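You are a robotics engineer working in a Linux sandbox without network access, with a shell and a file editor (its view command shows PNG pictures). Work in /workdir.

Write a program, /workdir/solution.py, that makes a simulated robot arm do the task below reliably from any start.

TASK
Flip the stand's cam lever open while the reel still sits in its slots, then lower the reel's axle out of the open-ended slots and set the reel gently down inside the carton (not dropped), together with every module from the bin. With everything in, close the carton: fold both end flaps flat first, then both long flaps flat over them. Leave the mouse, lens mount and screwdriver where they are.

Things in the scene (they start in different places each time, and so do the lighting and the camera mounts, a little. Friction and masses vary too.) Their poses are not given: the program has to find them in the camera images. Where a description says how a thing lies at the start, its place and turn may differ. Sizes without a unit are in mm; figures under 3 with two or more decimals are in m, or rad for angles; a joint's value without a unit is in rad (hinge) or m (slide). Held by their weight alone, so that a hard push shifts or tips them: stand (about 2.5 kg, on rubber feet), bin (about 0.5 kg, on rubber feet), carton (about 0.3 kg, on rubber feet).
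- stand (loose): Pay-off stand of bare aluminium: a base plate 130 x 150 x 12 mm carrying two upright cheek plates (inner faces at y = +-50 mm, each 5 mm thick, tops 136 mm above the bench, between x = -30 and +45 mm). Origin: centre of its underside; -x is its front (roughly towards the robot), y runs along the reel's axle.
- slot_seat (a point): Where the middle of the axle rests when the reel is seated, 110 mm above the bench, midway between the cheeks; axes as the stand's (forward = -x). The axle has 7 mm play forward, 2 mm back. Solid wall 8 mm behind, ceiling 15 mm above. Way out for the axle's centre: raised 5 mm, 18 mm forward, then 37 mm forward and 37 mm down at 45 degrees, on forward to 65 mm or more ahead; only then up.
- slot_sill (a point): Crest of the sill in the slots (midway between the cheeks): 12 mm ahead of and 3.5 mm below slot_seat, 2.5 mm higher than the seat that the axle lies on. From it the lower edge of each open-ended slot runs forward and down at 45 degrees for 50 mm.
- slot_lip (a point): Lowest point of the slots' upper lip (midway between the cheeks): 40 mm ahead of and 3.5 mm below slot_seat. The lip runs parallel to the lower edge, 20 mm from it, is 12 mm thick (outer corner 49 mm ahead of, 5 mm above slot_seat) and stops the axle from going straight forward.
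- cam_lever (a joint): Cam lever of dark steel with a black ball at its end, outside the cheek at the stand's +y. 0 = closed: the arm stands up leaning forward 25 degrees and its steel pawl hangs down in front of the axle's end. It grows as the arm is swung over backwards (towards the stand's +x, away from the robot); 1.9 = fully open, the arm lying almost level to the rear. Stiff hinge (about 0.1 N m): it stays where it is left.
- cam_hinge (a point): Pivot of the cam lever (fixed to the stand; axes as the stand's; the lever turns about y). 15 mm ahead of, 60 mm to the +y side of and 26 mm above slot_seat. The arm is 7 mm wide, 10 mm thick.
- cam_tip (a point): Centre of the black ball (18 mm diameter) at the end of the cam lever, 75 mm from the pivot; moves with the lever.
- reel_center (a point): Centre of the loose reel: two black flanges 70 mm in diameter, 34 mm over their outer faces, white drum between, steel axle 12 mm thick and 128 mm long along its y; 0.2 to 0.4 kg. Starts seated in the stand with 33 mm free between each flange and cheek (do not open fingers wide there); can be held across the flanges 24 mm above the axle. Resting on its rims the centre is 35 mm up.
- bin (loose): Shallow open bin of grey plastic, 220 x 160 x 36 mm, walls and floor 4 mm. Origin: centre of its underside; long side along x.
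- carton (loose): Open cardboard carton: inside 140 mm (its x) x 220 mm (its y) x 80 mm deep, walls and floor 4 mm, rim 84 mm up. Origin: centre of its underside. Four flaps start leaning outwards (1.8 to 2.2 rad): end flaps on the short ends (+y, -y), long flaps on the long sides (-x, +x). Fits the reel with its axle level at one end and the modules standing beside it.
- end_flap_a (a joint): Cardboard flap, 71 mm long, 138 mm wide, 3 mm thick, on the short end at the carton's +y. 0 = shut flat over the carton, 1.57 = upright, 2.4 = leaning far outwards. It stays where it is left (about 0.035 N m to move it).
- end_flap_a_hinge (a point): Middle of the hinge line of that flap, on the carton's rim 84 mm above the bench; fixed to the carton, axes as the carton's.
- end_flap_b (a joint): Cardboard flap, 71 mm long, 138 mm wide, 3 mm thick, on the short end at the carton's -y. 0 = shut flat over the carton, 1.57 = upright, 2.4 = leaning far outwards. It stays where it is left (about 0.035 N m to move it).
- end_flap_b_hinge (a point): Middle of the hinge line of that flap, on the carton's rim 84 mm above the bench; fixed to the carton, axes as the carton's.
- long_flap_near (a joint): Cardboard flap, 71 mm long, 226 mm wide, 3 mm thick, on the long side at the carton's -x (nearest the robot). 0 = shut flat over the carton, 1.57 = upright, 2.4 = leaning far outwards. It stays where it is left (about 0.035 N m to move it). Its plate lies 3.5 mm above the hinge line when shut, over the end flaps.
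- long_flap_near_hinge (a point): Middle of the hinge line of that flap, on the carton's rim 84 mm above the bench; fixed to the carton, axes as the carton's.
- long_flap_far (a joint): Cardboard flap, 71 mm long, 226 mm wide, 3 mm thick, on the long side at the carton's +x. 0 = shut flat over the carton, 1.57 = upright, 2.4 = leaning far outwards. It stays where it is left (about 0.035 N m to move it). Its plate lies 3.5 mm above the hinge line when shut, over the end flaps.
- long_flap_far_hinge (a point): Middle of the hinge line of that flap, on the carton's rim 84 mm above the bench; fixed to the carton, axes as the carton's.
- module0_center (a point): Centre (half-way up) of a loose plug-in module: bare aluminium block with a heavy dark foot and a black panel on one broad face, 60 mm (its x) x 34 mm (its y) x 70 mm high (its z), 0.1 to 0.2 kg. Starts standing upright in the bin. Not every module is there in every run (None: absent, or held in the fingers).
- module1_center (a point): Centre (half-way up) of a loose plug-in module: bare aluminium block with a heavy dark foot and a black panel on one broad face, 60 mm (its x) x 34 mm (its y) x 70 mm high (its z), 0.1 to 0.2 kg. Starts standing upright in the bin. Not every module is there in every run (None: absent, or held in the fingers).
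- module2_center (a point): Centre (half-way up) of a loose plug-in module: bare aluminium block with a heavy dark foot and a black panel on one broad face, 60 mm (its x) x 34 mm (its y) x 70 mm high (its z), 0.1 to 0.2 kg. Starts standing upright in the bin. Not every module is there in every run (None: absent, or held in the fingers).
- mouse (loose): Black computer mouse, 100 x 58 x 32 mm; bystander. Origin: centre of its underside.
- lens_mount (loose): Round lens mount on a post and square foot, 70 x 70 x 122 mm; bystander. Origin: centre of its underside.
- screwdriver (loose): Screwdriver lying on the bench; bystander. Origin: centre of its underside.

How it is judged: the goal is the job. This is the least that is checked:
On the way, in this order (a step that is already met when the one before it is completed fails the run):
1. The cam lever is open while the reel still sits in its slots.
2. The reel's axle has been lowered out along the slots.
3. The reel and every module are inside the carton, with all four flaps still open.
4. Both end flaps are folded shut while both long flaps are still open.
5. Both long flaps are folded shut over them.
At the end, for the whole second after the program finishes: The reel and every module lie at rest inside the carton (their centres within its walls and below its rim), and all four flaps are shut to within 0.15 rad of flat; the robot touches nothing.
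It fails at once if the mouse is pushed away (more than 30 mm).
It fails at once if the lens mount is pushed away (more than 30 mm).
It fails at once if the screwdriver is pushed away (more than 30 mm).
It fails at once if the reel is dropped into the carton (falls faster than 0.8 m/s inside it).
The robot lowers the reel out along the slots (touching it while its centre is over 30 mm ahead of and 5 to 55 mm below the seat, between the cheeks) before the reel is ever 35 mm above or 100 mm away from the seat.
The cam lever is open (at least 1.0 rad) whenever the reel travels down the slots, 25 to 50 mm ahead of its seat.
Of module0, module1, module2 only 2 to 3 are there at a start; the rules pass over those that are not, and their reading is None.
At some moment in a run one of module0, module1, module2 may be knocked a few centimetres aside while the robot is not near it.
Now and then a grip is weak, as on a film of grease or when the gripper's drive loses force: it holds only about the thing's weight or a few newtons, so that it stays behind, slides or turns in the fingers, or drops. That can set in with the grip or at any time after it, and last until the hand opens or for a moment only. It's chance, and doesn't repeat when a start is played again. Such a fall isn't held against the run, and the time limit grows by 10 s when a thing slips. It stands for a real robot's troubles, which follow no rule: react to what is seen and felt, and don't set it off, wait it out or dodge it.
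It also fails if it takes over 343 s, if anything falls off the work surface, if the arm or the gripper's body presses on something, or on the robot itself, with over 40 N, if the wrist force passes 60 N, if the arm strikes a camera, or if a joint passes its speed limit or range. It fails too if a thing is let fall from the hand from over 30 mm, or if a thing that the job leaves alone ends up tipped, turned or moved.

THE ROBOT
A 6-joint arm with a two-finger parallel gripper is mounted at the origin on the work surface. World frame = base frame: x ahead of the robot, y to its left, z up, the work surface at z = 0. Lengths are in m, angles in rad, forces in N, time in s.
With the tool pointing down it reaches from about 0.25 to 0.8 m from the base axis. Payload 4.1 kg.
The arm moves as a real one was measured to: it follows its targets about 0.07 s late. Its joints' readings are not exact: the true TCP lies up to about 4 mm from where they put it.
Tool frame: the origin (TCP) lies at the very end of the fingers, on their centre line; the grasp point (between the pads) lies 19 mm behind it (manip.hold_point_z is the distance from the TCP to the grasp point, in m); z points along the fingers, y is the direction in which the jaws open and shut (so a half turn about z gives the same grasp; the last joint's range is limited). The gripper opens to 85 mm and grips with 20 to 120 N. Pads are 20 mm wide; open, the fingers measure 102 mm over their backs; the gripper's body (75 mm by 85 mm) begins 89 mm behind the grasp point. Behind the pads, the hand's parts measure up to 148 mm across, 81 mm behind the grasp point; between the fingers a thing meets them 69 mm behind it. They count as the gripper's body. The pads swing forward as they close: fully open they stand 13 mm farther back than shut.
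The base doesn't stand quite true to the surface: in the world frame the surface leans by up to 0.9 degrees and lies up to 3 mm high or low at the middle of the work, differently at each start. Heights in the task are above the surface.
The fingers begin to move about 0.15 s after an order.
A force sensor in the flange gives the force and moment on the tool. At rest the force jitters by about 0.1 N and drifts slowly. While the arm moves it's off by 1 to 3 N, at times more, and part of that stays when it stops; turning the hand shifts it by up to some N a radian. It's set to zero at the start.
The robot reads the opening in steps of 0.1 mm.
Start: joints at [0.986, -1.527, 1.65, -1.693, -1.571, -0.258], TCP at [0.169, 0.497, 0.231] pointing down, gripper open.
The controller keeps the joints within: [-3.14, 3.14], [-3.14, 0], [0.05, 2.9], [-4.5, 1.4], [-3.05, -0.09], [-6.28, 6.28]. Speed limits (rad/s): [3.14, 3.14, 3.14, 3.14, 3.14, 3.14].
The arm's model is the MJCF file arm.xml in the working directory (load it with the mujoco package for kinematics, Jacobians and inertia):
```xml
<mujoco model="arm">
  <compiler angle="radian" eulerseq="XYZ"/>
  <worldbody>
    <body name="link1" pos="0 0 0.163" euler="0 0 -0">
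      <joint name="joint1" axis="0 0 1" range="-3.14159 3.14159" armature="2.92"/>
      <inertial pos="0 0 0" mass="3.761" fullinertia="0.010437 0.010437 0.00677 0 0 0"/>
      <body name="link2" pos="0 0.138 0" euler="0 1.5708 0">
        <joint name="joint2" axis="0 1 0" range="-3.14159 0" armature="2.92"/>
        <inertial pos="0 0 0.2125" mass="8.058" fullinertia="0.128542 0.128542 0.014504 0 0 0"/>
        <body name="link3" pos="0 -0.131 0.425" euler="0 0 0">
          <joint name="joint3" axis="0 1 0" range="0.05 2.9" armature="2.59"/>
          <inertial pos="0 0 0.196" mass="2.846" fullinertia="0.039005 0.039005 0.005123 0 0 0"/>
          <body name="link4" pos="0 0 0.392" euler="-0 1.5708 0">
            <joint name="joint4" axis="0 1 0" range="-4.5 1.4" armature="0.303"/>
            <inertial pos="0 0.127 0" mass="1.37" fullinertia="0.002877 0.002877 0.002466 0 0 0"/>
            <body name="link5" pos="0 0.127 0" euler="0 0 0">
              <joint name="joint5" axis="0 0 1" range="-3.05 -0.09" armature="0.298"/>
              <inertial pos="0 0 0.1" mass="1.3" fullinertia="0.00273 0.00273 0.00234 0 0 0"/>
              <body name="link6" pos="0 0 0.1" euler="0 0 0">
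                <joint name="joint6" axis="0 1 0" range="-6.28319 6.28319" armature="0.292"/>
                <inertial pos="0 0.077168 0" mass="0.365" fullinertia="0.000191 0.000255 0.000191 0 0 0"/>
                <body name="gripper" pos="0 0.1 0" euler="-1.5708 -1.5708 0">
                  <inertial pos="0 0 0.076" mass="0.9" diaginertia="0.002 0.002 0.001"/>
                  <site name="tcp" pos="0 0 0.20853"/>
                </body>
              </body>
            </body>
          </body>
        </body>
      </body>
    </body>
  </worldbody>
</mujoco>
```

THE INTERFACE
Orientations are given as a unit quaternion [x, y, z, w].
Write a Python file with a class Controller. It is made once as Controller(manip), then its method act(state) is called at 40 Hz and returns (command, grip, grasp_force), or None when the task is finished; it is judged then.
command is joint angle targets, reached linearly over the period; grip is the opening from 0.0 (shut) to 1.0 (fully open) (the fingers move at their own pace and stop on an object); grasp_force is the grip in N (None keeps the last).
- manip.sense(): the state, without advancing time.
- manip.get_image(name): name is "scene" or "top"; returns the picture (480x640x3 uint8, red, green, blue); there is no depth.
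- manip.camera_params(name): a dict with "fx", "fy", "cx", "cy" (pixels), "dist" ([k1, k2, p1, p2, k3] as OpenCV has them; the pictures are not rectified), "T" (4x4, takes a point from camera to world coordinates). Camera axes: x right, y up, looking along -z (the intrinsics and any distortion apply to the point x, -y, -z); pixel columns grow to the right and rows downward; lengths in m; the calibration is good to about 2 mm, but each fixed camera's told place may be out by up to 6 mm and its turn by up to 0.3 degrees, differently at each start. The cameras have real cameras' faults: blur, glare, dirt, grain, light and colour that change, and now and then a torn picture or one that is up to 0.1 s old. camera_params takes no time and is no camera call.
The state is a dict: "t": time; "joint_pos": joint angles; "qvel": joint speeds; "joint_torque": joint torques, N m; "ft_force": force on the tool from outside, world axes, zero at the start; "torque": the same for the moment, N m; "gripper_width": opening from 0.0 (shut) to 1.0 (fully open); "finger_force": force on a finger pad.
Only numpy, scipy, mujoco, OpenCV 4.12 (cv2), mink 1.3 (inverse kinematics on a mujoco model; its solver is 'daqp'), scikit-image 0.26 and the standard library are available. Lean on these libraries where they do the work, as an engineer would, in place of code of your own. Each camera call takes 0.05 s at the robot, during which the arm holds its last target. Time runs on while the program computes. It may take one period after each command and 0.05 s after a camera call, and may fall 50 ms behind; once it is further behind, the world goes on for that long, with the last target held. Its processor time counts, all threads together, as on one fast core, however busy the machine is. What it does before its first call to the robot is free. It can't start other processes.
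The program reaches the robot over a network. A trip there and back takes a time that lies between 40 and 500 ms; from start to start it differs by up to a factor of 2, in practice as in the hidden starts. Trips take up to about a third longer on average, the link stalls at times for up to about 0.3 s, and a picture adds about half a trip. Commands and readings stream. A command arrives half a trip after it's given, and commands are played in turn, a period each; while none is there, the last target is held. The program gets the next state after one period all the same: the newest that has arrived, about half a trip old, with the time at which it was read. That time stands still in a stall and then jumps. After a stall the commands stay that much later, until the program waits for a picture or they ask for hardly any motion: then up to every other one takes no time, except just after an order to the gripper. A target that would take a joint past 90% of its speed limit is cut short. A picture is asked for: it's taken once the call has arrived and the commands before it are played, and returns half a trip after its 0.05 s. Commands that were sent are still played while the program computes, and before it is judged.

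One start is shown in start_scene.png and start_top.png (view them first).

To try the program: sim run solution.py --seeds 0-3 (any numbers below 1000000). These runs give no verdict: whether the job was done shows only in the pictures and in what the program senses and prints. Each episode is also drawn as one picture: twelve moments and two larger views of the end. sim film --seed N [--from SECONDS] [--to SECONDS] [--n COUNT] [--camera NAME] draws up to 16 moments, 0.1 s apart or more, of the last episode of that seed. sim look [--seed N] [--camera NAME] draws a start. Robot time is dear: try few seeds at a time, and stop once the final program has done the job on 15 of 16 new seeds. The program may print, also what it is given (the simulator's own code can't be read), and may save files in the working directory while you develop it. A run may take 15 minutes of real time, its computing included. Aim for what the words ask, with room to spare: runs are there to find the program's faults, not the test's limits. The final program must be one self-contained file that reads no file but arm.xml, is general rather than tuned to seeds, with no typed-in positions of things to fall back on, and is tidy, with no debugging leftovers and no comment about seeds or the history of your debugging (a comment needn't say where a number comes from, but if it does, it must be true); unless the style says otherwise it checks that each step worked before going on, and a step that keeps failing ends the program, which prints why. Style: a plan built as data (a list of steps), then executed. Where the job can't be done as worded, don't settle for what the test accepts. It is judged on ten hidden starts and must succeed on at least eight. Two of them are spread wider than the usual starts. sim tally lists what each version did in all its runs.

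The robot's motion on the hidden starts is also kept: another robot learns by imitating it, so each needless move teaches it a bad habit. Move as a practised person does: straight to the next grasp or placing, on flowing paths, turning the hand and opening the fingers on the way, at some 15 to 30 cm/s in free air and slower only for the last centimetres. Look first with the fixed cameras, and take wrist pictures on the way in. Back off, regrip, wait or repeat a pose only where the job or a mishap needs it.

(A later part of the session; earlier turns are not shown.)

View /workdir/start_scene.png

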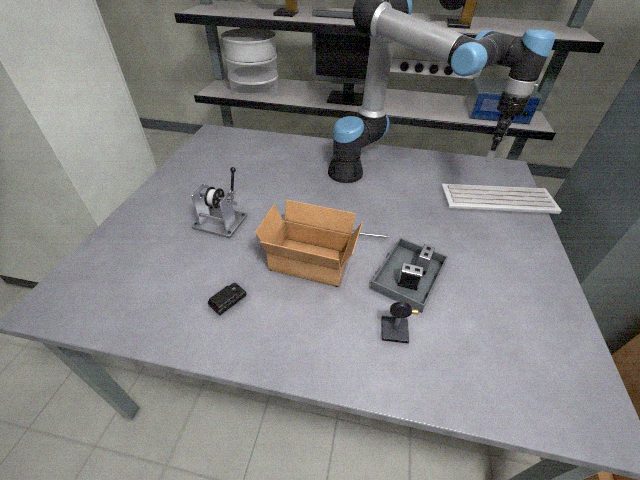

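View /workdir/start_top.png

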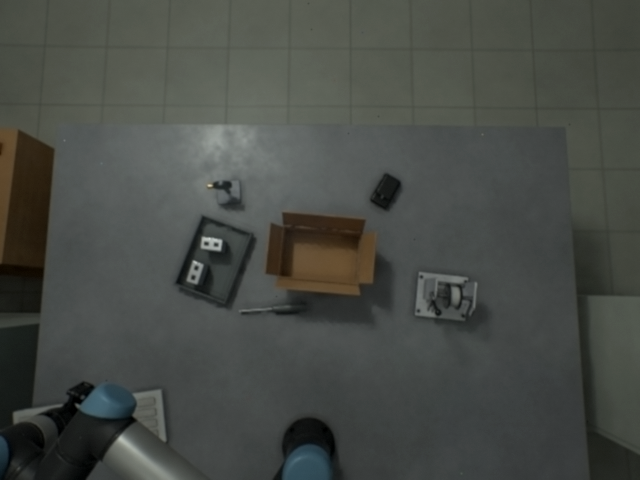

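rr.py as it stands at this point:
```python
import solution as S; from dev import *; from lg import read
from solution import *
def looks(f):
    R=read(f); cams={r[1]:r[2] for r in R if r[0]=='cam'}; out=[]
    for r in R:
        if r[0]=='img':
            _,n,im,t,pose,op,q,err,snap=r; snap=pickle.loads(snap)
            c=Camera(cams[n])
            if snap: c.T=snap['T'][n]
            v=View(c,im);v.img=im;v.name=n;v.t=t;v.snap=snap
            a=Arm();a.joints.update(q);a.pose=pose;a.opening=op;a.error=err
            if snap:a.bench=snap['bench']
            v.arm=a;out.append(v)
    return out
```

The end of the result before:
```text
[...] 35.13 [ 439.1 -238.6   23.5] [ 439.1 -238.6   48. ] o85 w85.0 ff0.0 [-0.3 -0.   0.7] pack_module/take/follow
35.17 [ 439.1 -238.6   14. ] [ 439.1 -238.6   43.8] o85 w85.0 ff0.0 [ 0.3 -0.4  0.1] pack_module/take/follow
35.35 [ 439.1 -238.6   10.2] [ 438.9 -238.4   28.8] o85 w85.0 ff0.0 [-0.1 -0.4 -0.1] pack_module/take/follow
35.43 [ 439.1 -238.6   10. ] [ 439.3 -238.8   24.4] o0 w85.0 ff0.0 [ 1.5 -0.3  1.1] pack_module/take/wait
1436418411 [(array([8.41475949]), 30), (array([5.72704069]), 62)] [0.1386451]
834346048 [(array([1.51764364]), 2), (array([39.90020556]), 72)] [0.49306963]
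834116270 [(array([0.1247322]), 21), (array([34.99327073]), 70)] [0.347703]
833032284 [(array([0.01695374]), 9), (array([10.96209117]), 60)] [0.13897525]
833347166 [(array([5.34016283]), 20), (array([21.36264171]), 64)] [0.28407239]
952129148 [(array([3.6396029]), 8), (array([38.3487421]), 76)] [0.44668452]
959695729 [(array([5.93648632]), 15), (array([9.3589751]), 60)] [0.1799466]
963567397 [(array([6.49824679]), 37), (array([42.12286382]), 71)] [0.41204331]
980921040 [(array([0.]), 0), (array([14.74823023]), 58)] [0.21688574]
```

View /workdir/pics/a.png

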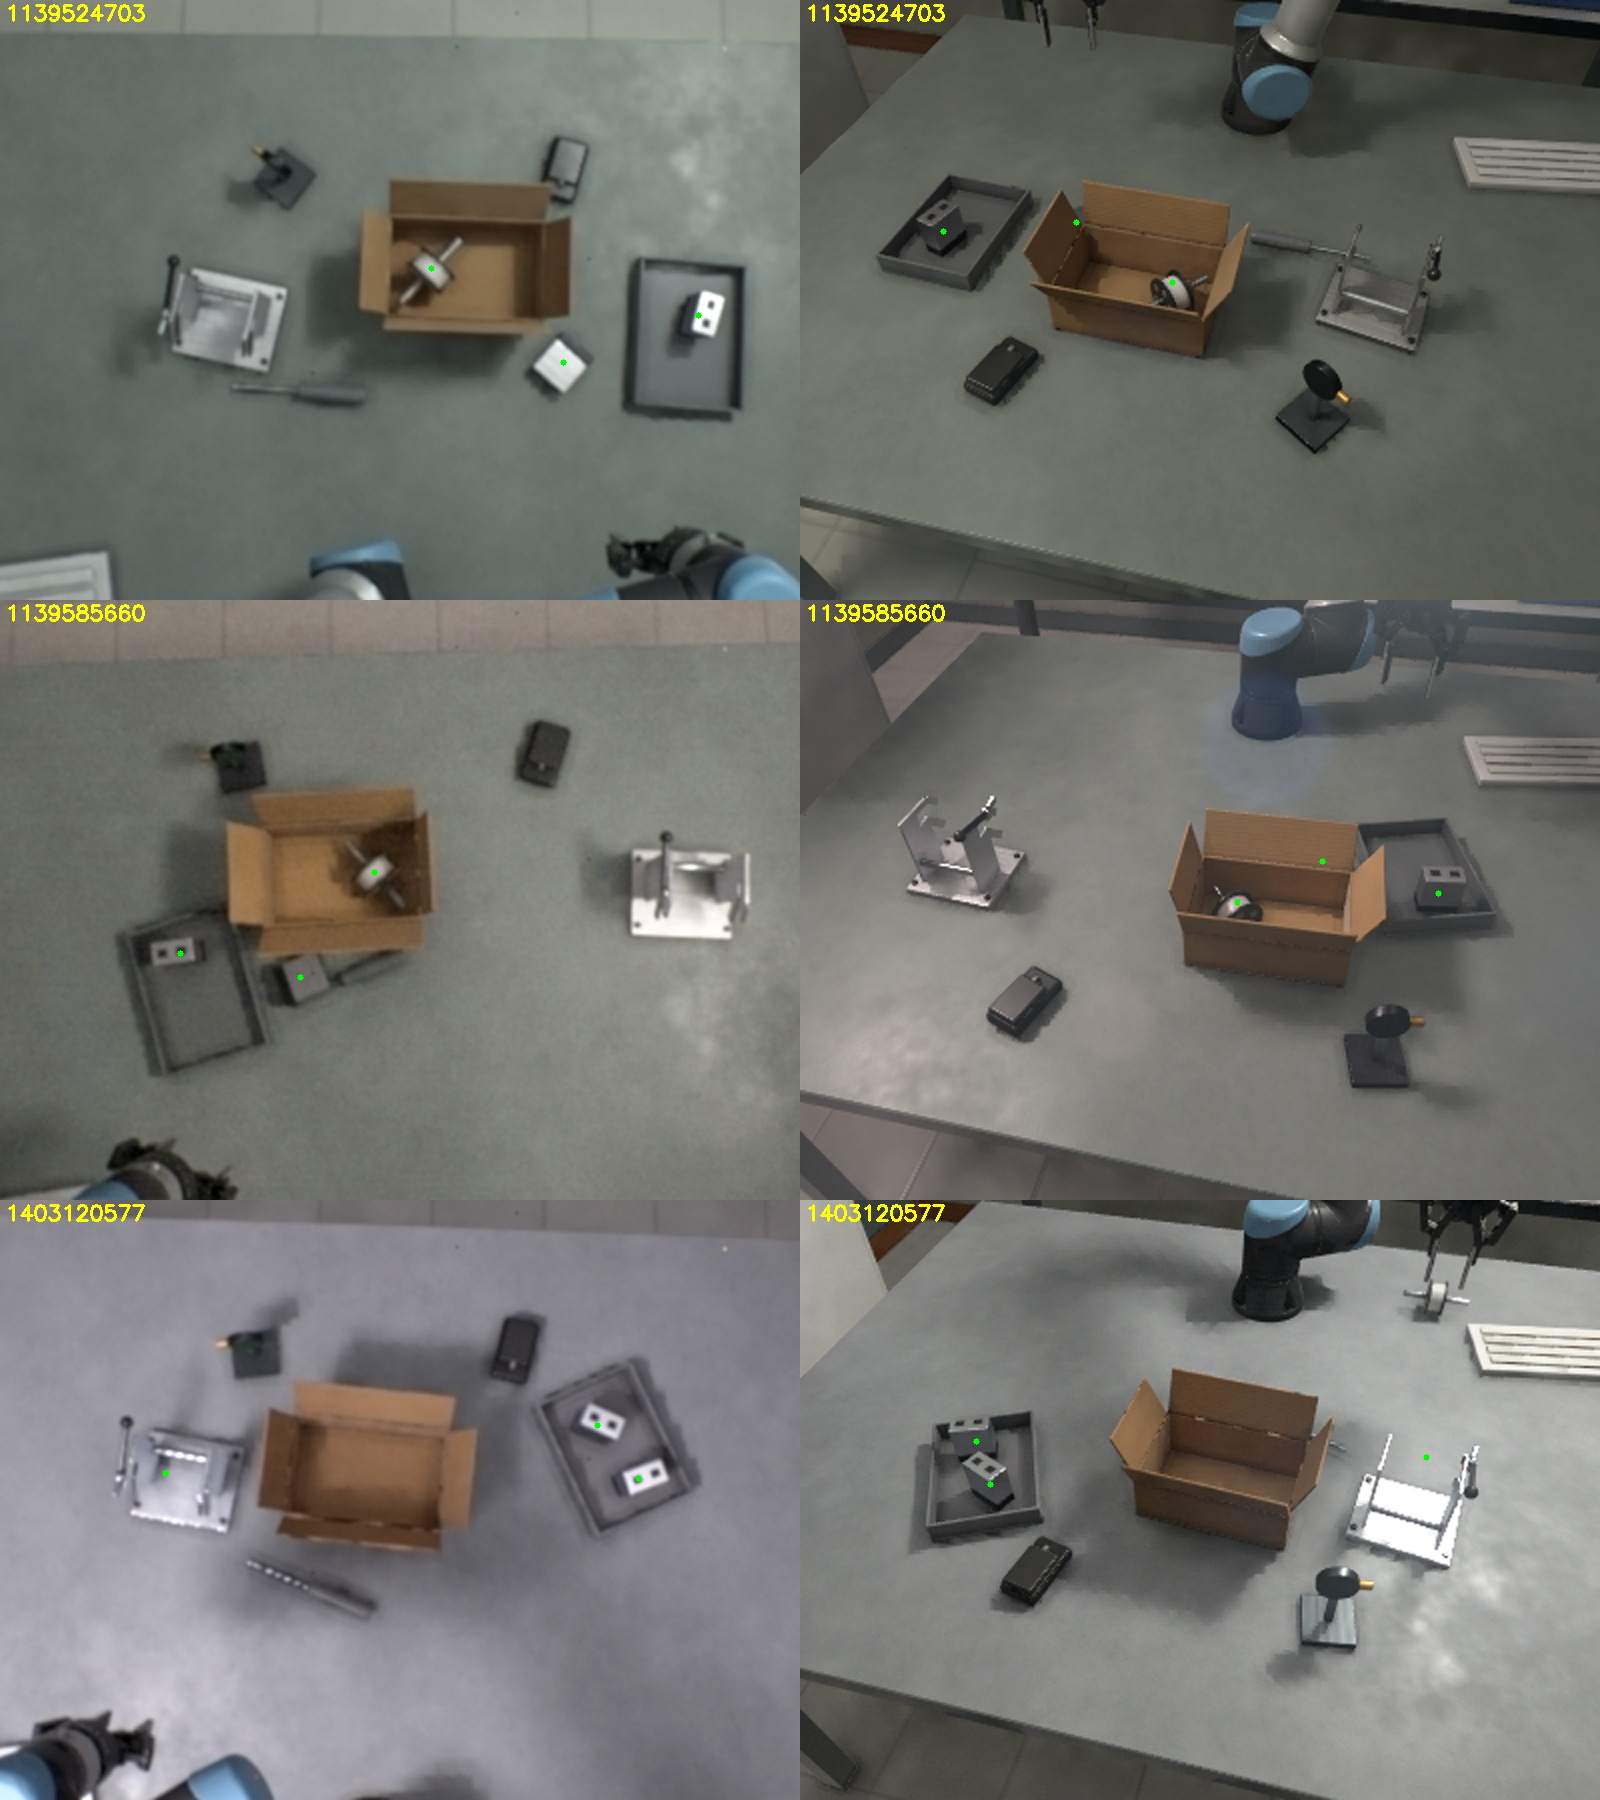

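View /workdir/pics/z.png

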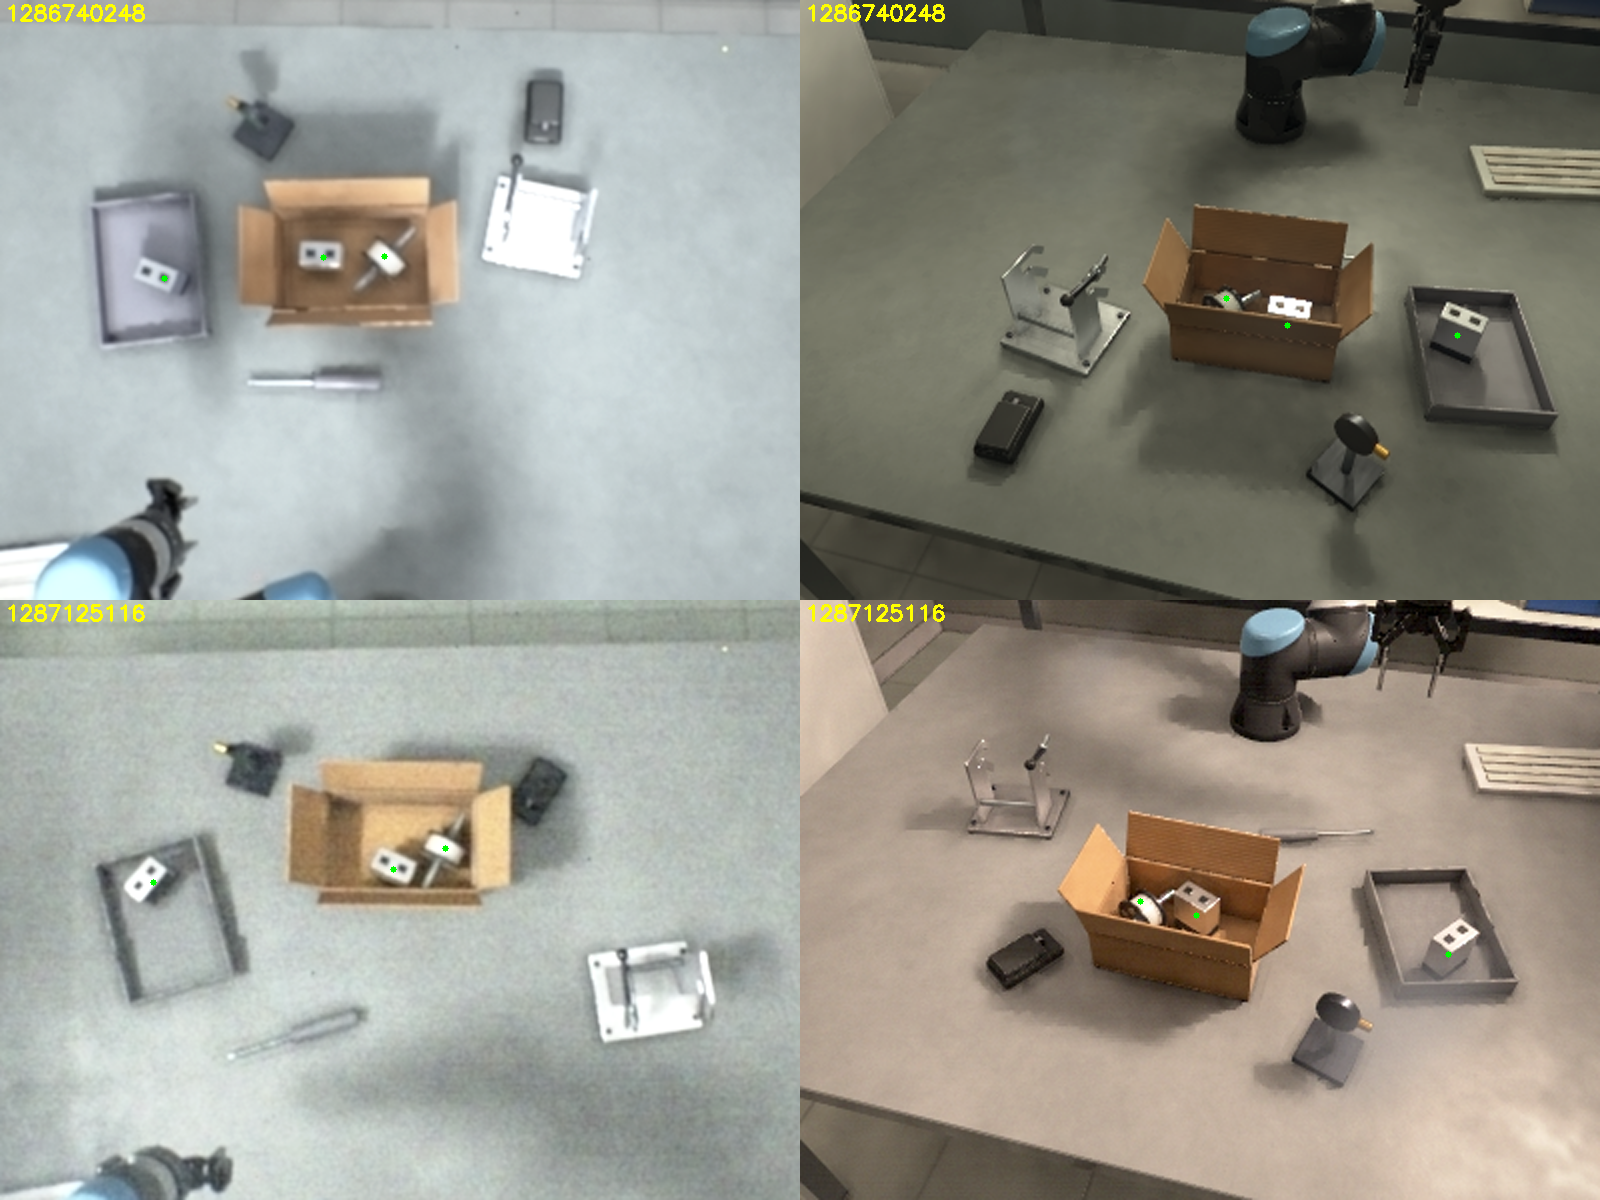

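```bash
cd /workdir; cat > t21.py <<'E'
from rr import *
np.set_printoptions(precision=2,suppress=True,linewidth=250)
L=[]
for f in ['1436418411','833032284','959695729','980921040']:
    A=looks(f);V=[v for v in A if v.snap][:2];s=V[0].snap;cov=V[0].arm.shape()+carton_shape(s['carton'],s['flaps'])+STAND.at(s['stand'])
    print(f,(locate(V[1:],REEL.at,s['reel'],.012,.1,cov)[0]-s['reel'])*[1e3,1e3,1e3,57],locate(V[1:],REEL.at,s['reel'],.012,.1,cov)[1])
    for a,n in zip(A[:2],('top','scene')): a.camera.T=s['T'][n]
    L+=[draw(S,v,loaded_stand(s['stand']),s['stand']+[0,0,.1,0],r=45,k=5,txt=f) for v in (A[0],A[1],V[1])]
tile(L,3)
E
python t21.py
```

View /workdir/pics/z.png

```text
1436418411 [-0.9   2.27  0.   -1.01] 0.1991687303490993
833032284 [-2.11  0.61  0.    1.56] 0.24679832714744682
959695729 [-1.58  1.54  0.    0.64] 0.20352196723812402
980921040 [-1.03  0.62  0.    1.22] 0.2871294296622273
```

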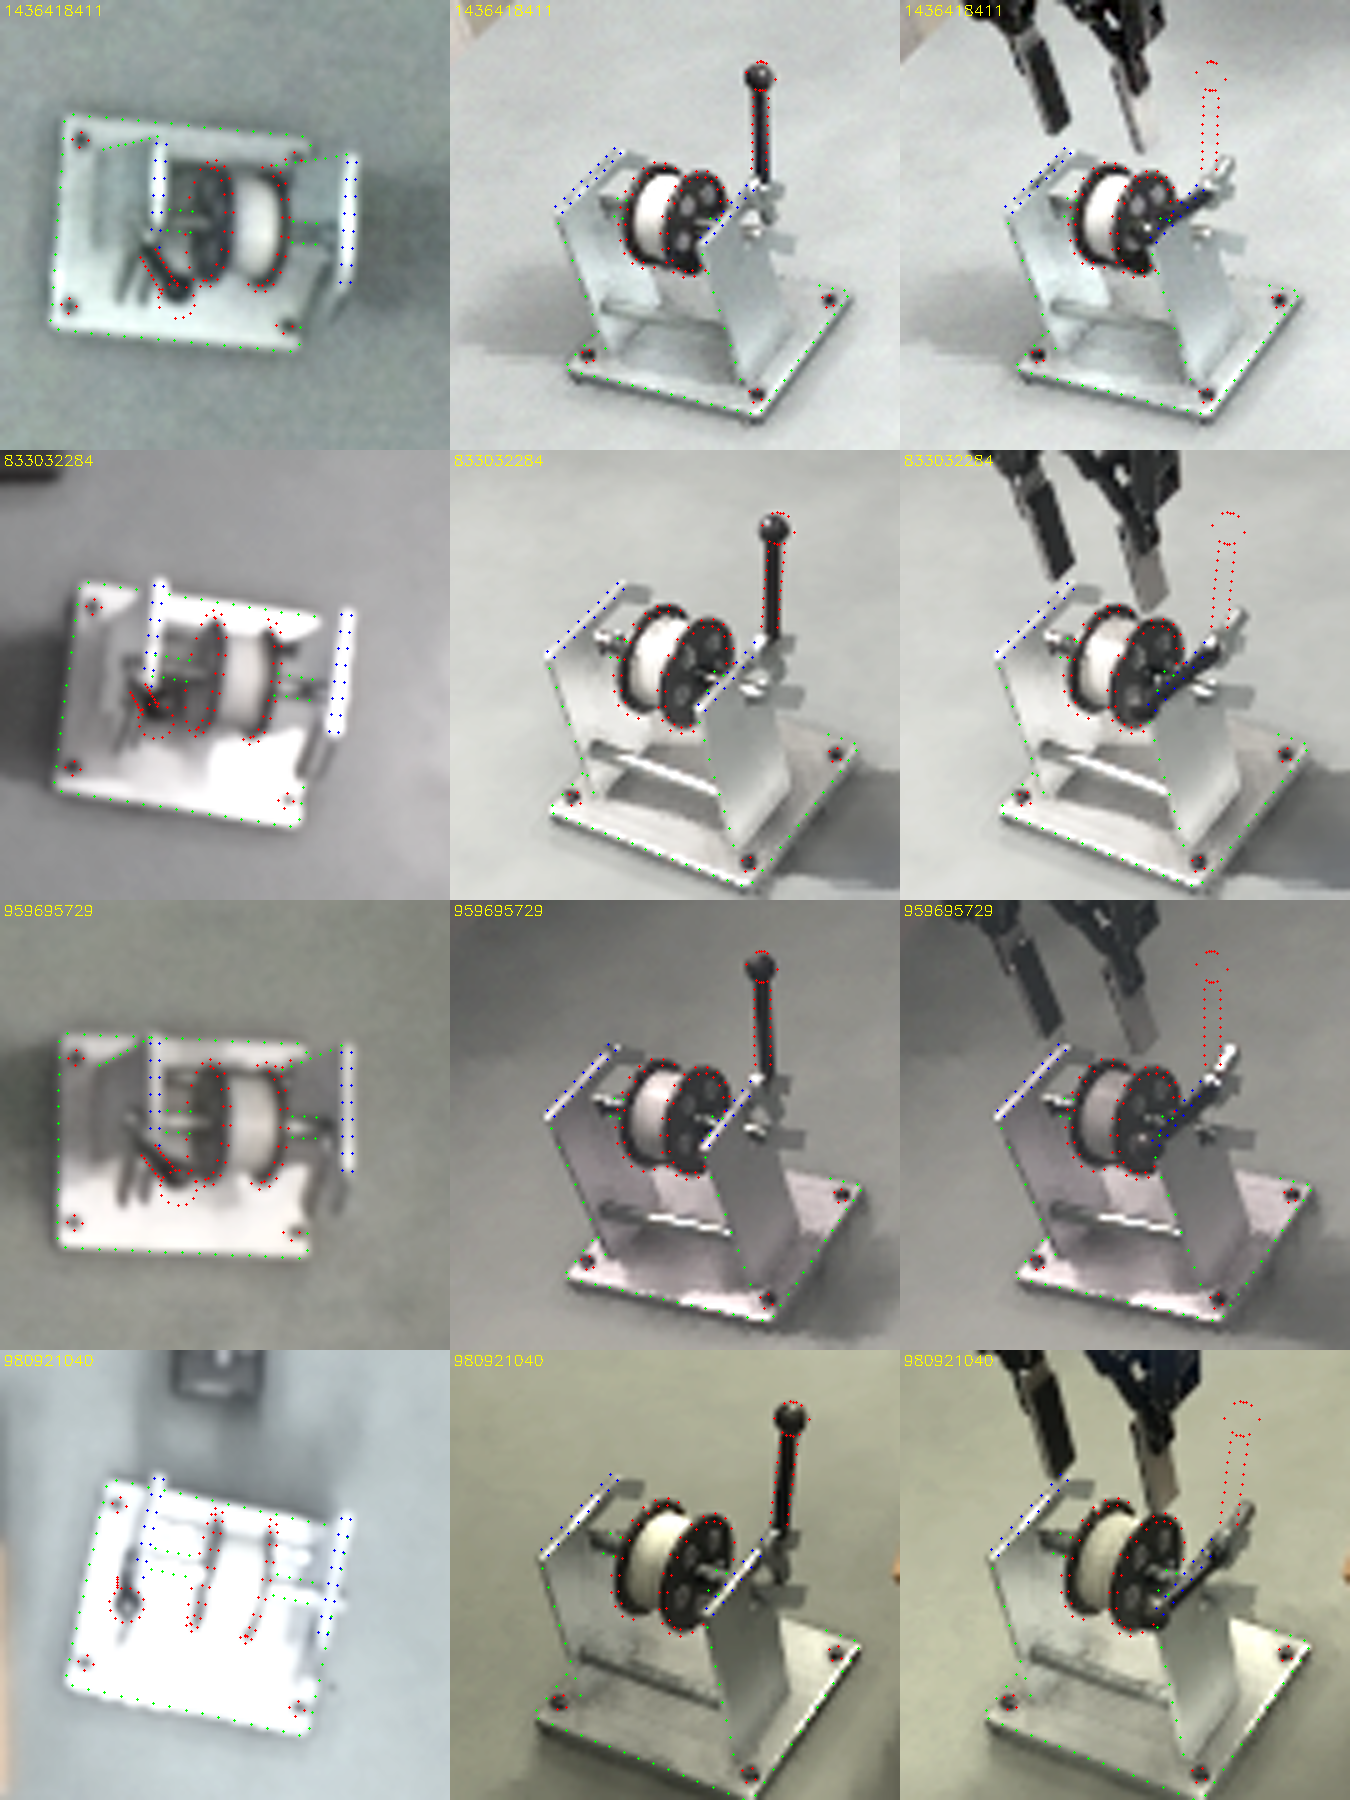

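```bash
cd /workdir && wc -l p1.py p2.py && cat p1.py
```

```bash
cd /workdir && sed -n 1,520p p2.py
```

```bash
cd /workdir && sed -n 521,1200p p2.py
```

```text
  595 p1.py
  852 p2.py
 1447 total
"""Packs the reel and the modules into the carton and folds the carton shut.

Things are found by fitting edge models to the two fixed cameras' pictures. All planning is done
in the bench frame (z = 0 on the work surface); a pose is (x, y, z, yaw). PLAN lists the steps.
"""
from copy import copy
from dataclasses import dataclass, field
from functools import lru_cache, partial
from itertools import product
from typing import Callable

import cv2
import mink
import mujoco
import numpy as np
from scipy.ndimage import gaussian_filter1d
from scipy.optimize import least_squares
from scipy.spatial.transform import Rotation
from skimage.feature import peak_local_max

cv2.setNumThreads(1)

MM = 0.001
DT = 0.025
AREA = (0.15, 0.90, -0.65, 0.65)  # x and y range that is searched for things
STILL = np.zeros((1, 3))


class Failure(Exception):
    """A step did not work; the message says why."""


# ---------------------------------------------------------------- geometry

def mm(*values):
    return np.array(values, float) * MM


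def span(reach, step):
    """Values from -reach to reach, zero among them."""
    n = int(round(reach / step))
    return np.arange(-n, n + 1) * step


def square(reach, step):
    """Level shifts on a square grid."""
    return np.array([(x, y, 0) for x in span(reach, step) for y in span(reach, step)])


def wrap(angle, period=2 * np.pi):
    return (angle + period / 2) % period - period / 2


def frame(origin=(0, 0, 0), turn=(0, 0, 0)):
    T = np.eye(4)
    T[:3, :3], T[:3, 3] = Rotation.from_rotvec(turn).as_matrix(), origin
    return T


def pose_frame(pose):
    c, s = np.cos(pose[3]), np.sin(pose[3])
    return np.array([[c, -s, 0, pose[0]], [s, c, 0, pose[1]], [0, 0, 1, pose[2]], [0, 0, 0, 1]])


def apply(T, points):
    return points @ T[:3, :3].T + T[:3, 3]


def offset(pose, point, turn=0.0):
    """The pose of a point that is given in the frame of `pose`."""
    return np.append(apply(pose_frame(pose), np.asarray(point)), pose[3] + turn)


def relative(pose, other):
    """`other` as seen from the frame of `pose`."""
    return np.append(apply(np.linalg.inv(pose_frame(pose)), other[:3]), other[3] - pose[3])


@dataclass
class Shape:
    """Edge samples for finding a thing in pictures, and boxes for occlusion and clearance.

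    An edge row is: point (3), tangent (3), radius, polarity. The edge is seen `radius` to the
    right of the point; polarity is +1 if that side is the brighter, -1 if the darker, else 0.
    """
    edges: np.ndarray = field(default_factory=lambda: np.zeros((0, 8)))
    frames: np.ndarray = field(default_factory=lambda: np.zeros((0, 4, 4)))
    halves: np.ndarray = field(default_factory=lambda: np.zeros((0, 3)))

    def __add__(self, other):
        return Shape(np.concatenate([self.edges, other.edges]),
                     np.concatenate([self.frames, other.frames]),
                     np.concatenate([self.halves, other.halves]))

    def moved(self, T):
        e = self.edges
        return Shape(np.hstack([apply(T, e[:, :3]), e[:, 3:6] @ T[:3, :3].T, e[:, 6:]]),
                     T @ self.frames, self.halves)

    def at(self, pose):
        return self.moved(pose_frame(pose))

    def local(self, points):
        """Points in the frame of each box: (box, point, 3)."""
        return (points[None] - self.frames[:, None, :3, 3]) @ self.frames[:, :3, :3]

    def corners(self):
        signs = np.array(list(product((-1, 1), repeat=3)))
        return (signs * self.halves[:, None]) @ self.frames[:, :3, :3].swapaxes(1, 2) + self.frames[:, None, :3, 3]

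    def clearance(self, other, shifts=STILL):
        """Smallest gap between these boxes, moved by each shift, and the other's (separating axes)."""
        mine, theirs = np.broadcast_arrays(self.frames[:, None, :3], other.frames[None, :, :3])
        axes = np.concatenate([mine[..., :3], theirs[..., :3]], -1).swapaxes(-1, -2)
        room = (np.abs(axes @ mine[..., :3]) @ self.halves[:, None, :, None]
                + np.abs(axes @ theirs[..., :3]) @ other.halves[None, :, :, None])
        apart = axes @ (mine[..., 3:] - theirs[..., 3:])
        near = (np.abs(apart) - room).max(2)[..., 0] < np.linalg.norm(shifts, axis=1).max() + 0.05
        return (np.abs(apart[near] + axes[near] @ shifts.T) - room[near]).max(1).min(0, initial=0.05)

    def hides(self, points, eye):
        """Whether a box lies between each point and the eye."""
        start = self.local(points)
        ray = self.local(eye[None]) - start + 1e-9
        half = np.maximum(self.halves[:, None] - MM, 0.3 * MM)
        a, b = (-half - start) / ray, (half - start) / ray
        enter, leave = np.minimum(a, b).max(2), np.maximum(a, b).min(2)
        return ((enter < leave) & (leave > 0.004)).any(0)


def join(shapes):
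    return sum(shapes, Shape())


# The shape builders take millimetres. `tone` is +1 for a dark part, -1 for a bright one.

def line(a, b, tone=0, radius=0, step=10):
    a, b = np.array(a, float), np.array(b, float)
    length = np.linalg.norm(b - a)
    n = max(1, round(length / step))
    points = a + np.outer((np.arange(n) + 0.5) / n, b - a)
    return Shape(np.hstack([points * MM, np.tile([*(b - a) / length, radius * MM, tone], (n, 1))]))


def chain(points, tone=0, step=10):
    return join(line(a, b, tone, step=step) for a, b in zip(points, points[1:]))


def rectangle(x, y, z, hx, hy, tone=0, step=10):
    turns = ((1, 1), (-1, 1), (-1, -1), (1, -1), (1, 1))
    return chain([(x + i * hx, y + j * hy, z) for i, j in turns], tone, step)


def rod(a, b, radius, tone=0, step=10):
    return line(a, b, tone, radius, step) + line(b, a, tone, radius, step)


def ball(centre, radius, tone, count):
    turns = np.arange(count) * np.pi / count
    ways = np.column_stack([np.cos(turns), np.sin(turns), 0 * turns])
    return join(rod(centre - way, centre + way, radius, tone) for way in ways)


def box(centre, half):
    return Shape(frames=frame(mm(*centre))[None], halves=mm(*half)[None])


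def tray(hx, hy, height):
    """An open box with 4 mm walls; hx and hy are its outer half sizes."""
    shape = rectangle(0, 0, 0, hx, hy, step=14) + rectangle(0, 0, height, hx - 2, hy - 2, step=14)
    shape += rectangle(0, 0, 4, hx - 4, hy - 4, step=20)
    for s in (-1, 1):
        shape += box((s * (hx - 2), 0, height / 2), (2, hy, height / 2))
        shape += box((0, s * (hy - 2), height / 2), (hx, 2, height / 2))
        shape += join(line((s * hx, t * hy, 0), (s * hx, t * hy, height)) for t in (-1, 1))
    return shape


# ---------------------------------------------------------------- the things

def make_stand():
    shape = box((0, 0, 6), (65, 75, 6)) + rectangle(0, 0, 12, 65, 75)
    for s in (-1, 1):
        y = s * 52.5
        shape += box((7.5, y, 74), (37.5, 2.5, 62)) + box((-40, y, 65), (10, 2.5, 53))
        shape += rod((-30, y, 136), (45, y, 136), 2.5, -1) + line((45, y, 12), (45, y, 136), step=16)
        shape += join(ball(np.array([x, s * 65, 13]), 4.5, 1, 2) for x in (-50, 50))
    return shape


def make_reel():
    """About its centre, axle along y."""
    shape = box((0, 0, 0), (6, 64, 6))
    shape += join(box((0, 0, 0), (32, 17, 13)).moved(frame(turn=(0, k * np.pi / 4, 0))) for k in range(4))
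    turns = np.linspace(0, 2 * np.pi, 21)
    for s in (-1, 1):
        rim = [(34 * np.cos(a), s * 15.5, 34 * np.sin(a)) for a in turns]
        shape += join(rod(a, b, 2, 1) for a, b in zip(rim, rim[1:]))
        shape += rod((0, s * 22, 0), (0, s * 48, 0), 6, step=7)
    return shape + rod((0, -12, 0), (0, 12, 0), 30, -1, 4)


def block(hx, hy, height):
    """A plain block about the middle of its underside."""
    shape = box((0, 0, height / 2), (hx, hy, height / 2))
    shape += rectangle(0, 0, height, hx, hy, step=7) + rectangle(0, 0, 0, hx, hy, step=12)
    return shape + join(line((x, y, 0), (x, y, height), step=12) for x in (-hx, hx) for y in (-hy, hy))


def make_module():
    """Standing upright, about the middle of its underside."""
    shape = box((0, 0, 35), (30, 17, 35)) + rectangle(0, 0, 70, 30, 17, -1, 6)
    shape += join(rectangle(x, 0, 70, 6, 5, 1, 6) for x in (-14, 14))
    return shape + join(line((x, y, 12), (x, y, 70), step=14) for x in (-30, 30) for y in (-17, 17))


@dataclass(frozen=True)
class Flap:
    name: str
    heading: float  # the way from its hinge to the carton's middle, in the carton's frame
    reach: float    # from the carton's middle to its hinge, mm
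    half: float     # half its width, mm
    lift: float     # height of its plate above the hinge when shut, mm

    def hinge(self, carton):
        """Pose of the hinge's middle, x pointing into the carton."""
        return offset(offset(carton, (0, 0, 0), self.heading), mm(-self.reach, 0, 84))

    def plate(self):
        h, z = self.half, self.lift
        return box((35.5, 0, z), (35.5, h, 1.5)) + chain([(0, h, z), (71, h, z), (71, -h, z), (0, -h, z)])

    def swing(self, carton, angle):
        return pose_frame(self.hinge(carton)) @ frame(turn=(0, -angle, 0))


FLAPS = (Flap("end flap a", -np.pi / 2, 112, 69, 0), Flap("end flap b", np.pi / 2, 112, 69, 0),
         Flap("near long flap", 0, 72, 113, 3.5), Flap("far long flap", np.pi, 72, 113, 3.5))
PLATES = tuple(flap.plate() for flap in FLAPS)
CARTON, BIN = tray(74, 114, 84), tray(110, 80, 36)
STAND, REEL, MODULE = make_stand(), make_reel(), make_module()
TOPPLED = (block(35, 30, 34), block(35, 17, 60), block(30, 17, 70))  # a module on its face, side or head
LEVER = (rod((0, 0, 12), (0, 0, 64), 4.5, 1, 6) + ball(np.array([0, 0, 75]), 9, 1, 6)
         + box((0, 0, 33), (3.5, 5, 33)) + box((0, 0, 75), (7, 7, 7)))
FLOOR = 4 * MM  # of the bin and of the carton
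SEAT = mm(1, 0, 110)
PIVOT = SEAT + mm(-15, 60, 26)
LEVER_LEAN = np.radians(25)


def setback(opening):
    """How far the fingertips stand behind the TCP at an opening (both in m)."""
    return 0.0572 - np.sqrt(0.0575 ** 2 - (opening / 2 - 0.0055) ** 2)


@lru_cache
def hand_shape(opening):
    """The hand about its TCP, z up and jaws along y, at an opening in whole mm."""
    y, z = opening / 2, setback(opening * MM) / MM
    swing = np.arccos((y - 5.5) / 57.5) - 0.99
    knuckle = 30.6 + 31.7 * np.cos(swing), 139.5 - 31.7 * np.sin(swing)
    shape = rod((0, 0, 165), (0, 0, 200), 37.5, 1, 6) + rod((0, 0, 222), (0, 0, 250), 37.5, -1, 6)
    shape += chain([(37.5 * np.cos(a), 37.5 * np.sin(a), 215) for a in np.linspace(0, 2 * np.pi, 41)], -1)
    shape += join(box((0, 0, 255), (35, 15, 100)).moved(frame(turn=(0, 0, k * np.pi / 4))) for k in range(4))
    shape += box((0, 0, 123), (19, 42, 35))
    for s in (-1, 1):
        shape += box((0, s * (y + 4), z + 20), (10, 4, 20)) + box((0, s * (y + 6.5), z + 60), (10, 6.5, 20))
        shape += box((0, s * (y + 14), z + 90), (14, 17, 13))
        shape += join(line((x, s * (y + t), z), (x, s * (y + t), z + 40), step=8) for x in (-10, 10) for t in (0, 7))
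        shape += rectangle(0, s * (y + 3.5), z, 10, 3.5, step=5)
        shape += rod((0, s * (y + 10), z + 42), (0, s * (y + 10), z + 65), 4, 1, 6)
        shape += rod((0, s * (y + 25.5), z + 83), (0, s * knuckle[0], knuckle[1]), 10 - y / 12, 1, 5)
    return shape


def carton_shape(pose, angles):
    return CARTON.at(pose) + join(p.moved(f.swing(pose, a)) for f, p, a in zip(FLAPS, PLATES, angles))


def lever_shape(stand, angle):
    return LEVER.moved(pose_frame(stand) @ frame(PIVOT, (0, angle - LEVER_LEAN, 0)))


def loaded_stand(pose):
    return STAND.at(pose) + lever_shape(pose, 0) + REEL.at(offset(pose, SEAT))


# ---------------------------------------------------------------- pictures

class Camera:
    def __init__(self, params):
        self.focal = np.array([params["fx"], params["fy"]])
        self.centre = np.array([params["cx"], params["cy"]])
        self.dist = params["dist"]
        self.T = self.told = np.array(params["T"])

    @property
    def eye(self):
        return self.T[:3, 3]

    def project(self, points, T=None):
        T = self.T if T is None else T
        q = (points - T[:3, 3]) @ T[:3, :3]
        x, y = -q[..., 0] / q[..., 2], q[..., 1] / q[..., 2]
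        k1, k2, p1, p2, k3 = self.dist
        r2 = x * x + y * y
        gain = 1 + r2 * (k1 + r2 * (k2 + r2 * k3)) + 2 * (p1 * y + p2 * x)
        return np.stack([x * gain + p2 * r2, y * gain + p1 * r2], -1) * self.focal + self.centre


def sample(image, pixels):
    return cv2.remap(image, pixels.astype(np.float32), None, cv2.INTER_LINEAR, borderMode=cv2.BORDER_REPLICATE)


def plane_grid(area, z, step):
    x, y = np.meshgrid(np.arange(area[0], area[1], step), np.arange(area[2], area[3], step), indexing="ij")
    return np.dstack([x, y, np.full_like(x, z)])


class View:
    """One picture, with the brightness, colour and gradient maps that the searches use."""

    def __init__(self, camera, image):
        self.camera = camera
        rgb = image.astype(np.float32) + 12
        grey = cv2.GaussianBlur(cv2.cvtColor(rgb, cv2.COLOR_RGB2GRAY), (0, 0), 0.6)
        self.light = np.log(grey)
        self.warmth = cv2.GaussianBlur(np.log(rgb[..., 0] / rgb[..., 2]), (0, 0), 1.0)
        lx, ly, wx, wy = (cv2.Sobel(channel, -1, dx, 1 - dx, scale=0.125)
                          for channel in (grey, self.warmth) for dx in (1, 0))
        level = cv2.blur(grey, (11, 11))
        lx, ly = lx / level, ly / level
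        self.gradient = cv2.merge([lx, ly, wx, wy])
        power = lx * lx + ly * ly + wx * wx + wy * wy + 0.05 ** 2
        root = np.sqrt(power)
        # Contrast-normalised gradient, and its direction at twice the angle (blind to polarity).
        self.fine = cv2.merge([lx / root, ly / root, (lx * lx - ly * ly + wx * wx - wy * wy) / power,
                               2 * (lx * ly + wx * wy) / power])

    def outline(self, shape):
        """Where the shape's edge samples lie in space when seen from here."""
        e = shape.edges
        side = np.cross(e[:, 3:6], self.camera.eye - e[:, :3])
        return e[:, :3] + side * (e[:, 6] / np.linalg.norm(side, axis=1))[:, None]

    def visible(self, shape, others):
        """Index, place in space and picture normal of the edge samples that are not hidden."""
        points = self.outline(shape)
        index = np.flatnonzero(~(shape + others).hides(points, self.camera.eye))
        points = points[index]
        along = self.camera.project(points + MM * shape.edges[index, 3:6]) - self.camera.project(points)
        along /= np.linalg.norm(along, axis=1, keepdims=True)
        return index, points, np.column_stack([-along[:, 1], along[:, 0]])

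    def support(self, shape, shifts, others):
        """Summed edge evidence for the shape at each shift, and the number of samples seen."""
        index, points, normal = self.visible(shape, others)
        if not len(index):
            return np.zeros(len(shifts)), 0
        tone, (nx, ny) = shape.edges[index, 7], normal.T
        blind = tone == 0
        weights = np.column_stack([tone * nx, tone * ny, blind * (nx * nx - ny * ny), blind * 2 * nx * ny])
        found = sample(self.fine, self.camera.project(points + shifts[:, None]))
        return found.reshape(len(shifts), -1) @ weights.ravel(), len(index)

    def match(self, shape, others, reach):
        """The nearest strong picture edge across each visible sample, within `reach` pixels."""
        index, points, normal = self.visible(shape, others)
        pixels = self.camera.project(points)
        if not len(index):
            return index, pixels, normal, np.zeros(0)
        steps = span(reach, 0.25)
        g = sample(self.gradient, pixels[:, None] + steps[:, None] * normal[:, None])
        light, warmth = ((g[..., k:k + 2] * normal[:, None]).sum(2) for k in (0, 2))
        tone = shape.edges[index, 7:]
        strength = gaussian_filter1d(np.where(tone == 0, np.hypot(light, warmth), tone * light), 1.5, axis=1)
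        inner = strength[:, 1:-1]
        peaks = np.where((inner >= strength[:, :-2]) & (inner > strength[:, 2:]), np.maximum(inner, 0), 0)
        best = (peaks * np.exp(-(steps[1:-1] / reach) ** 2)).argmax(1)
        peak = peaks[np.arange(len(best)), best]
        return index, pixels + steps[1:-1][best, None] * normal, normal, peak / (peak + 0.04)

    def rectified(self, image, grid):
        return sample(image, self.camera.project(grid))

    def without(self, earlier):
        """This view with only those edges that the earlier one lacks."""
        view = copy(self)
        view.fine = self.fine - earlier.fine
        return view


NOTHING = Shape()


def evidence(views, shape, others=NOTHING, shifts=STILL):
    """Mean edge evidence (at most 1) for the shape at each shift."""
    sums, counts = zip(*(view.support(shape, shifts, others) for view in views))
    return sum(sums) / (sum(counts) + 10)


def search(views, make, pose, reach, step, turns, others=NOTHING):
    """The best pose on a grid about `pose`, and its evidence. `make` turns a pose into a shape."""
    shifts = square(reach, step)
    scores = np.array([evidence(views, make(pose + (0, 0, 0, turn)), others, shifts) for turn in turns])
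    i, j = np.unravel_index(scores.argmax(), scores.shape)
    return pose + (*shifts[j], turns[i]), scores[i, j]


def refine(views, make, values, spread, others=NOTHING, reaches=(2.5, 1.5)):
    """Fits the values from which `make` builds a shape to the picture edges.

    `spread` says how far each value may be off beforehand; zero keeps it fixed.
    """
    values, moves = np.array(values, float), np.diag(spread)[np.flatnonzero(spread)]
    total = np.zeros(len(moves))
    for reach in reaches:
        shape, nudged = make(values), [make(values + 0.01 * move) for move in moves]
        rows, misses = [np.eye(len(moves)) * 0.3], [-total * 0.3]
        for view in views:
            index, found, normal, weight = view.match(shape, others, reach)
            now, *moved = (((view.camera.project(view.outline(s)[index]) - found) * normal).sum(1) * weight
                           for s in (shape, *nudged))
            rows.append((np.array(moved) - now).T / 0.01)
            misses.append(-now)
        A, b = np.vstack(rows), np.concatenate(misses)
        step = least_squares(lambda x: A @ x - b, 0 * total, lambda x: A.copy(), loss="soft_l1",
                             f_scale=0.4, xtol=1e-3, ftol=1e-4).x
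        total += step
        values += step @ moves
    return values


ON_BENCH = (0.01, 0.01, 0, 0.1)
SURE = 0.47  # evidence above which a module counts as seen


def locate(views, make, pose, reach, turn, others=NOTHING):
    """Search and fit near a pose; returns the pose and its evidence."""
    pose, _ = search(views, make, pose, reach, 2.5 * MM, span(turn, 0.05), others)
    pose = refine(views, make, pose, ON_BENCH, others)
    return pose, evidence(views, make(pose), others)[0]


# ---------------------------------------------------------------- finding the things

def flap_angles(views, pose, angles, choices, others=NOTHING):
    """The best of the choices for each flap's angle; those near its former angle are favoured."""
    rest, found = others + CARTON.at(pose), []
    for flap, plate, former in zip(FLAPS, PLATES, angles):
        scores = [evidence(views, plate.moved(flap.swing(pose, a)), rest)[0] + 0.08 * (abs(a - former) < 0.35)
                  for a in choices]
        found.append(choices[np.argmax(scores)])
    return np.array(found)


def fit_carton(views, pose, angles, others=NOTHING):
    values = refine(views, lambda v: carton_shape(v[:4], v[4:]), [*pose, *angles],
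                    (*ON_BENCH, 0.1, 0.1, 0.1, 0.1), others)
    return values[:4], values[4:]


def guess_carton(top):
    """Rough pose of the largest cardboard-coloured patch."""
    step = 4 * MM
    grid = plane_grid(AREA, 0.12, step)
    warmth = top.rectified(top.warmth, grid)
    warmth = warmth - np.median(warmth)
    mask = cv2.morphologyEx(np.uint8(warmth > 0.35 * np.percentile(warmth, 97)), cv2.MORPH_OPEN, np.ones((3, 3)))
    patches = cv2.findContours(mask, cv2.RETR_EXTERNAL, cv2.CHAIN_APPROX_NONE)[0]
    if not patches:
        raise Failure("the carton is not in view")
    patch = max(patches, key=cv2.contourArea)
    m = cv2.moments(patch)
    yaw = -0.5 * np.arctan2(2 * m["mu11"], m["mu20"] - m["mu02"])
    return np.array([*grid[round(m["m01"] / m["m00"]), round(m["m10"] / m["m00"]), :2], 0, yaw])


def find_carton(views):
    pose, angles = guess_carton(views[0]), np.full(4, 2.0)
    pose, _ = search(views[:1], lambda p: carton_shape(p, angles), pose, 24 * MM, 4 * MM, span(0.2, 0.05))
    poses = []
    for view in views:
        near, _ = search([view], lambda p: carton_shape(p, angles), pose, 15 * MM, 2.5 * MM, span(0.03, 0.03))
        own = flap_angles([view], near, angles, np.arange(1.7, 2.32, 0.06))
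        poses.append(fit_carton([view], near, own)[0])
    return poses


def find_stand(views):
    """Per view, the stand's pose: spots its dark ball and arm and its bright drum, then fits it."""
    step = 4 * MM
    marks = {204: [(-47, 60, -2)], 172: [(-32, 60, -1)],
             132: [(0, 0, 1), (12, 0, 1), (0, 17, -0.7), (0, -17, -0.7)]}
    spots = [np.tanh(4 * (cv2.GaussianBlur(v.light, (0, 0), 1.5) - cv2.GaussianBlur(v.light, (0, 0), 4))) for v in views]
    layers = {z: sum(v.rectified(s, plane_grid(AREA, z * MM, step)) for v, s in zip(views, spots)) for z in marks}
    yaws, scores = span(1.2, 0.1), []
    for yaw in yaws:
        R = frame(turn=(0, 0, yaw))[:2, :2]
        scores.append(sum(weight * np.roll(layers[z], -np.rint(R @ mm(x, y) / step).astype(int), (0, 1))
                          for z in marks for x, y, weight in marks[z]))
    scores, grid, fits = np.array(scores), plane_grid(AREA, 0, step), []
    for i, j in peak_local_max(scores.max(0), 4, num_peaks=5):
        pose = np.append(grid[i, j], yaws[scores[:, i, j].argmax()])
        fits.append([search([v], loaded_stand, pose, 12 * MM, 3 * MM, span(0.21, 0.07)) for v in views])
    best = max(fits, key=lambda fit: sum(score for _, score in fit))
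    if sum(score for _, score in best) < 0.3:
        raise Failure("the stand with the reel is not in view")
    return [locate([v], loaded_stand, pose, 2.5 * MM, 0.05)[0] for v, (pose, _) in zip(views, best)]


def module_top_templates(step):
    """A module's bright top with its two dark sockets on a darker ground, at a range of turns."""
    x, y = np.meshgrid(span(38, 1), span(38, 1), indexing="ij")
    size = 2 * int(38 * MM / step) + 1
    for yaw in np.arange(12) * np.pi / 12:
        u, v = np.abs(x * np.cos(yaw) + y * np.sin(yaw)), np.abs(y * np.cos(yaw) - x * np.sin(yaw))
        top, socket, ground = (u <= 30) & (v <= 17), (np.abs(u - 14) <= 6) & (v <= 5), (u <= 35) & (v <= 22)
        picture = (top & ~socket) / (top & ~socket).sum() - 0.5 * socket / socket.sum() - 0.5 * (ground & ~top) / (ground & ~top).sum()
        yield yaw, cv2.resize(np.float32(picture), (size, size), interpolation=cv2.INTER_AREA) * (77 / size) ** 2


TOP_STEP = 4 * MM
MODULE_TOPS = list(module_top_templates(TOP_STEP))


def find_upright(views, area, others, count):
    """Upright modules, the clearest first: for each, its pose and its evidence in every view."""
    grid = plane_grid(area, FLOOR + 70 * MM, TOP_STEP)
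    pictures = [view.rectified(view.light, grid) for view in views]
    details = [np.tanh(4 * (p - cv2.GaussianBlur(p, (0, 0), 2.5))) for p in pictures]
    scores = sum(np.array([cv2.dilate(cv2.filter2D(detail, -1, template), None) for _, template in MODULE_TOPS])
                 for detail in details)
    found = []
    for i, j in peak_local_max(cv2.blur(scores.max(0), (3, 3)), 6, num_peaks=count, exclude_border=False):
        guess = np.array([*grid[i, j, :2], FLOOR, MODULE_TOPS[scores[:, i, j].argmax()][0]])
        fits = [search([view], MODULE.at, guess, 12 * MM, 2 * MM, span(0.12, 0.12), others) for view in views]
        if max(score for _, score in fits) > SURE - 0.12:
            poses = np.array([refine([v], MODULE.at, pose, ON_BENCH, others) for v, (pose, _) in zip(views, fits)])
            seen = np.array([evidence([v], MODULE.at(pose), others)[0] for v, pose in zip(views, poses)])
            if seen.max() > SURE and all(np.linalg.norm((poses - other)[:, :2], axis=1).max() > 25 * MM for other, _ in found):
                found.append((poses, seen))
    return sorted(found, key=lambda item: -item[1].sum())


def find_fallen(views, earlier, bodies, centre, reach, solids, cover):
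    """The body and pose that best explain the new edges round `centre`, and the evidence.

    `bodies` pairs each way the thing can lie with the height of its origin then.
    """
    news = [view.without(old) for view, old in zip(views, earlier)]
    shifts, options = square(reach, 5 * MM), []
    for (body, z), yaw in product(bodies, np.arange(15) * np.pi / 15):
        pose = np.array([*centre[:2], z, yaw])
        scores = evidence(news[:1], body.at(pose), NOTHING, shifts)
        best = np.argsort(-scores)[:40]
        scores = 2 * scores[best] + evidence(news[1:], body.at(pose), NOTHING, shifts[best])
        scores -= body.at(pose).clearance(solids, shifts[best]) < -7 * MM
        options.append((scores.max(), body, pose + (*shifts[best[scores.argmax()]], 0)))
    fits = []
    for _, body, pose in sorted(options, key=lambda option: -option[0])[:10]:
        pose, _ = search(news, body.at, pose, 6 * MM, 2 * MM, span(0.1, 0.1), solids + cover)
        pose = refine(views, body.at, pose, ON_BENCH, solids + cover)
        if body.at(pose).clearance(solids)[0] > -7 * MM:
            fits.append((body, pose, evidence(news, body.at(pose), solids + cover)[0]))
    return max(fits, key=lambda fit: fit[2], default=(None, None, 0.0))


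def calibrate(cameras, fits, heights):
    """Places the cameras in the bench frame so that they agree; returns that frame and the poses.

    `fits` has each thing's pose as each camera on its own sees it, `heights` how high above its
    origin its edges lie. The cameras' errors and the bench's lean are held to their stated sizes.
    """
    marks = np.array(fits)[..., :3] + np.outer(heights, (0, 0, 1))[:, None]
    pixels = np.stack([camera.project(marks[:, k]) for k, camera in enumerate(cameras)], 1)
    points, told = marks.mean(1), [camera.told for camera in cameras]
    sizes = np.array([*[0.0027] * 3, *[0.0021] * 3] * 2 + [0.002, 0.007, 0.007])
    middle = np.array([0.55, 0, 0])

    def frames(x):
        e = x[:15] * sizes
        bench = frame(middle + (0, 0, e[12]), (e[13], e[14], 0)) @ frame(-middle)
        return bench, [np.linalg.inv(bench) @ T @ frame(c[:3], c[3:]) for T, c in zip(told, e[:12].reshape(2, 6))]

    def misses(x):
        places = points + np.pad(x[15:].reshape(-1, 2), ((0, 0), (0, 1))) * MM
        seen = np.stack([camera.project(places, T) for camera, T in zip(cameras, frames(x)[1])], 1)
        return np.concatenate([x[:15], 1.5 * np.arcsinh((seen - pixels).ravel() / 0.5 / 1.5)])

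    x = least_squares(misses, np.zeros(15 + 2 * len(marks)), ftol=1e-4).x
    bench, moved = frames(x)
    for camera, T in zip(cameras, moved):
        camera.T = T
    return bench, np.mean(fits, axis=1) + np.pad(x[15:].reshape(-1, 2), ((0, 0), (0, 2))) * MM
```

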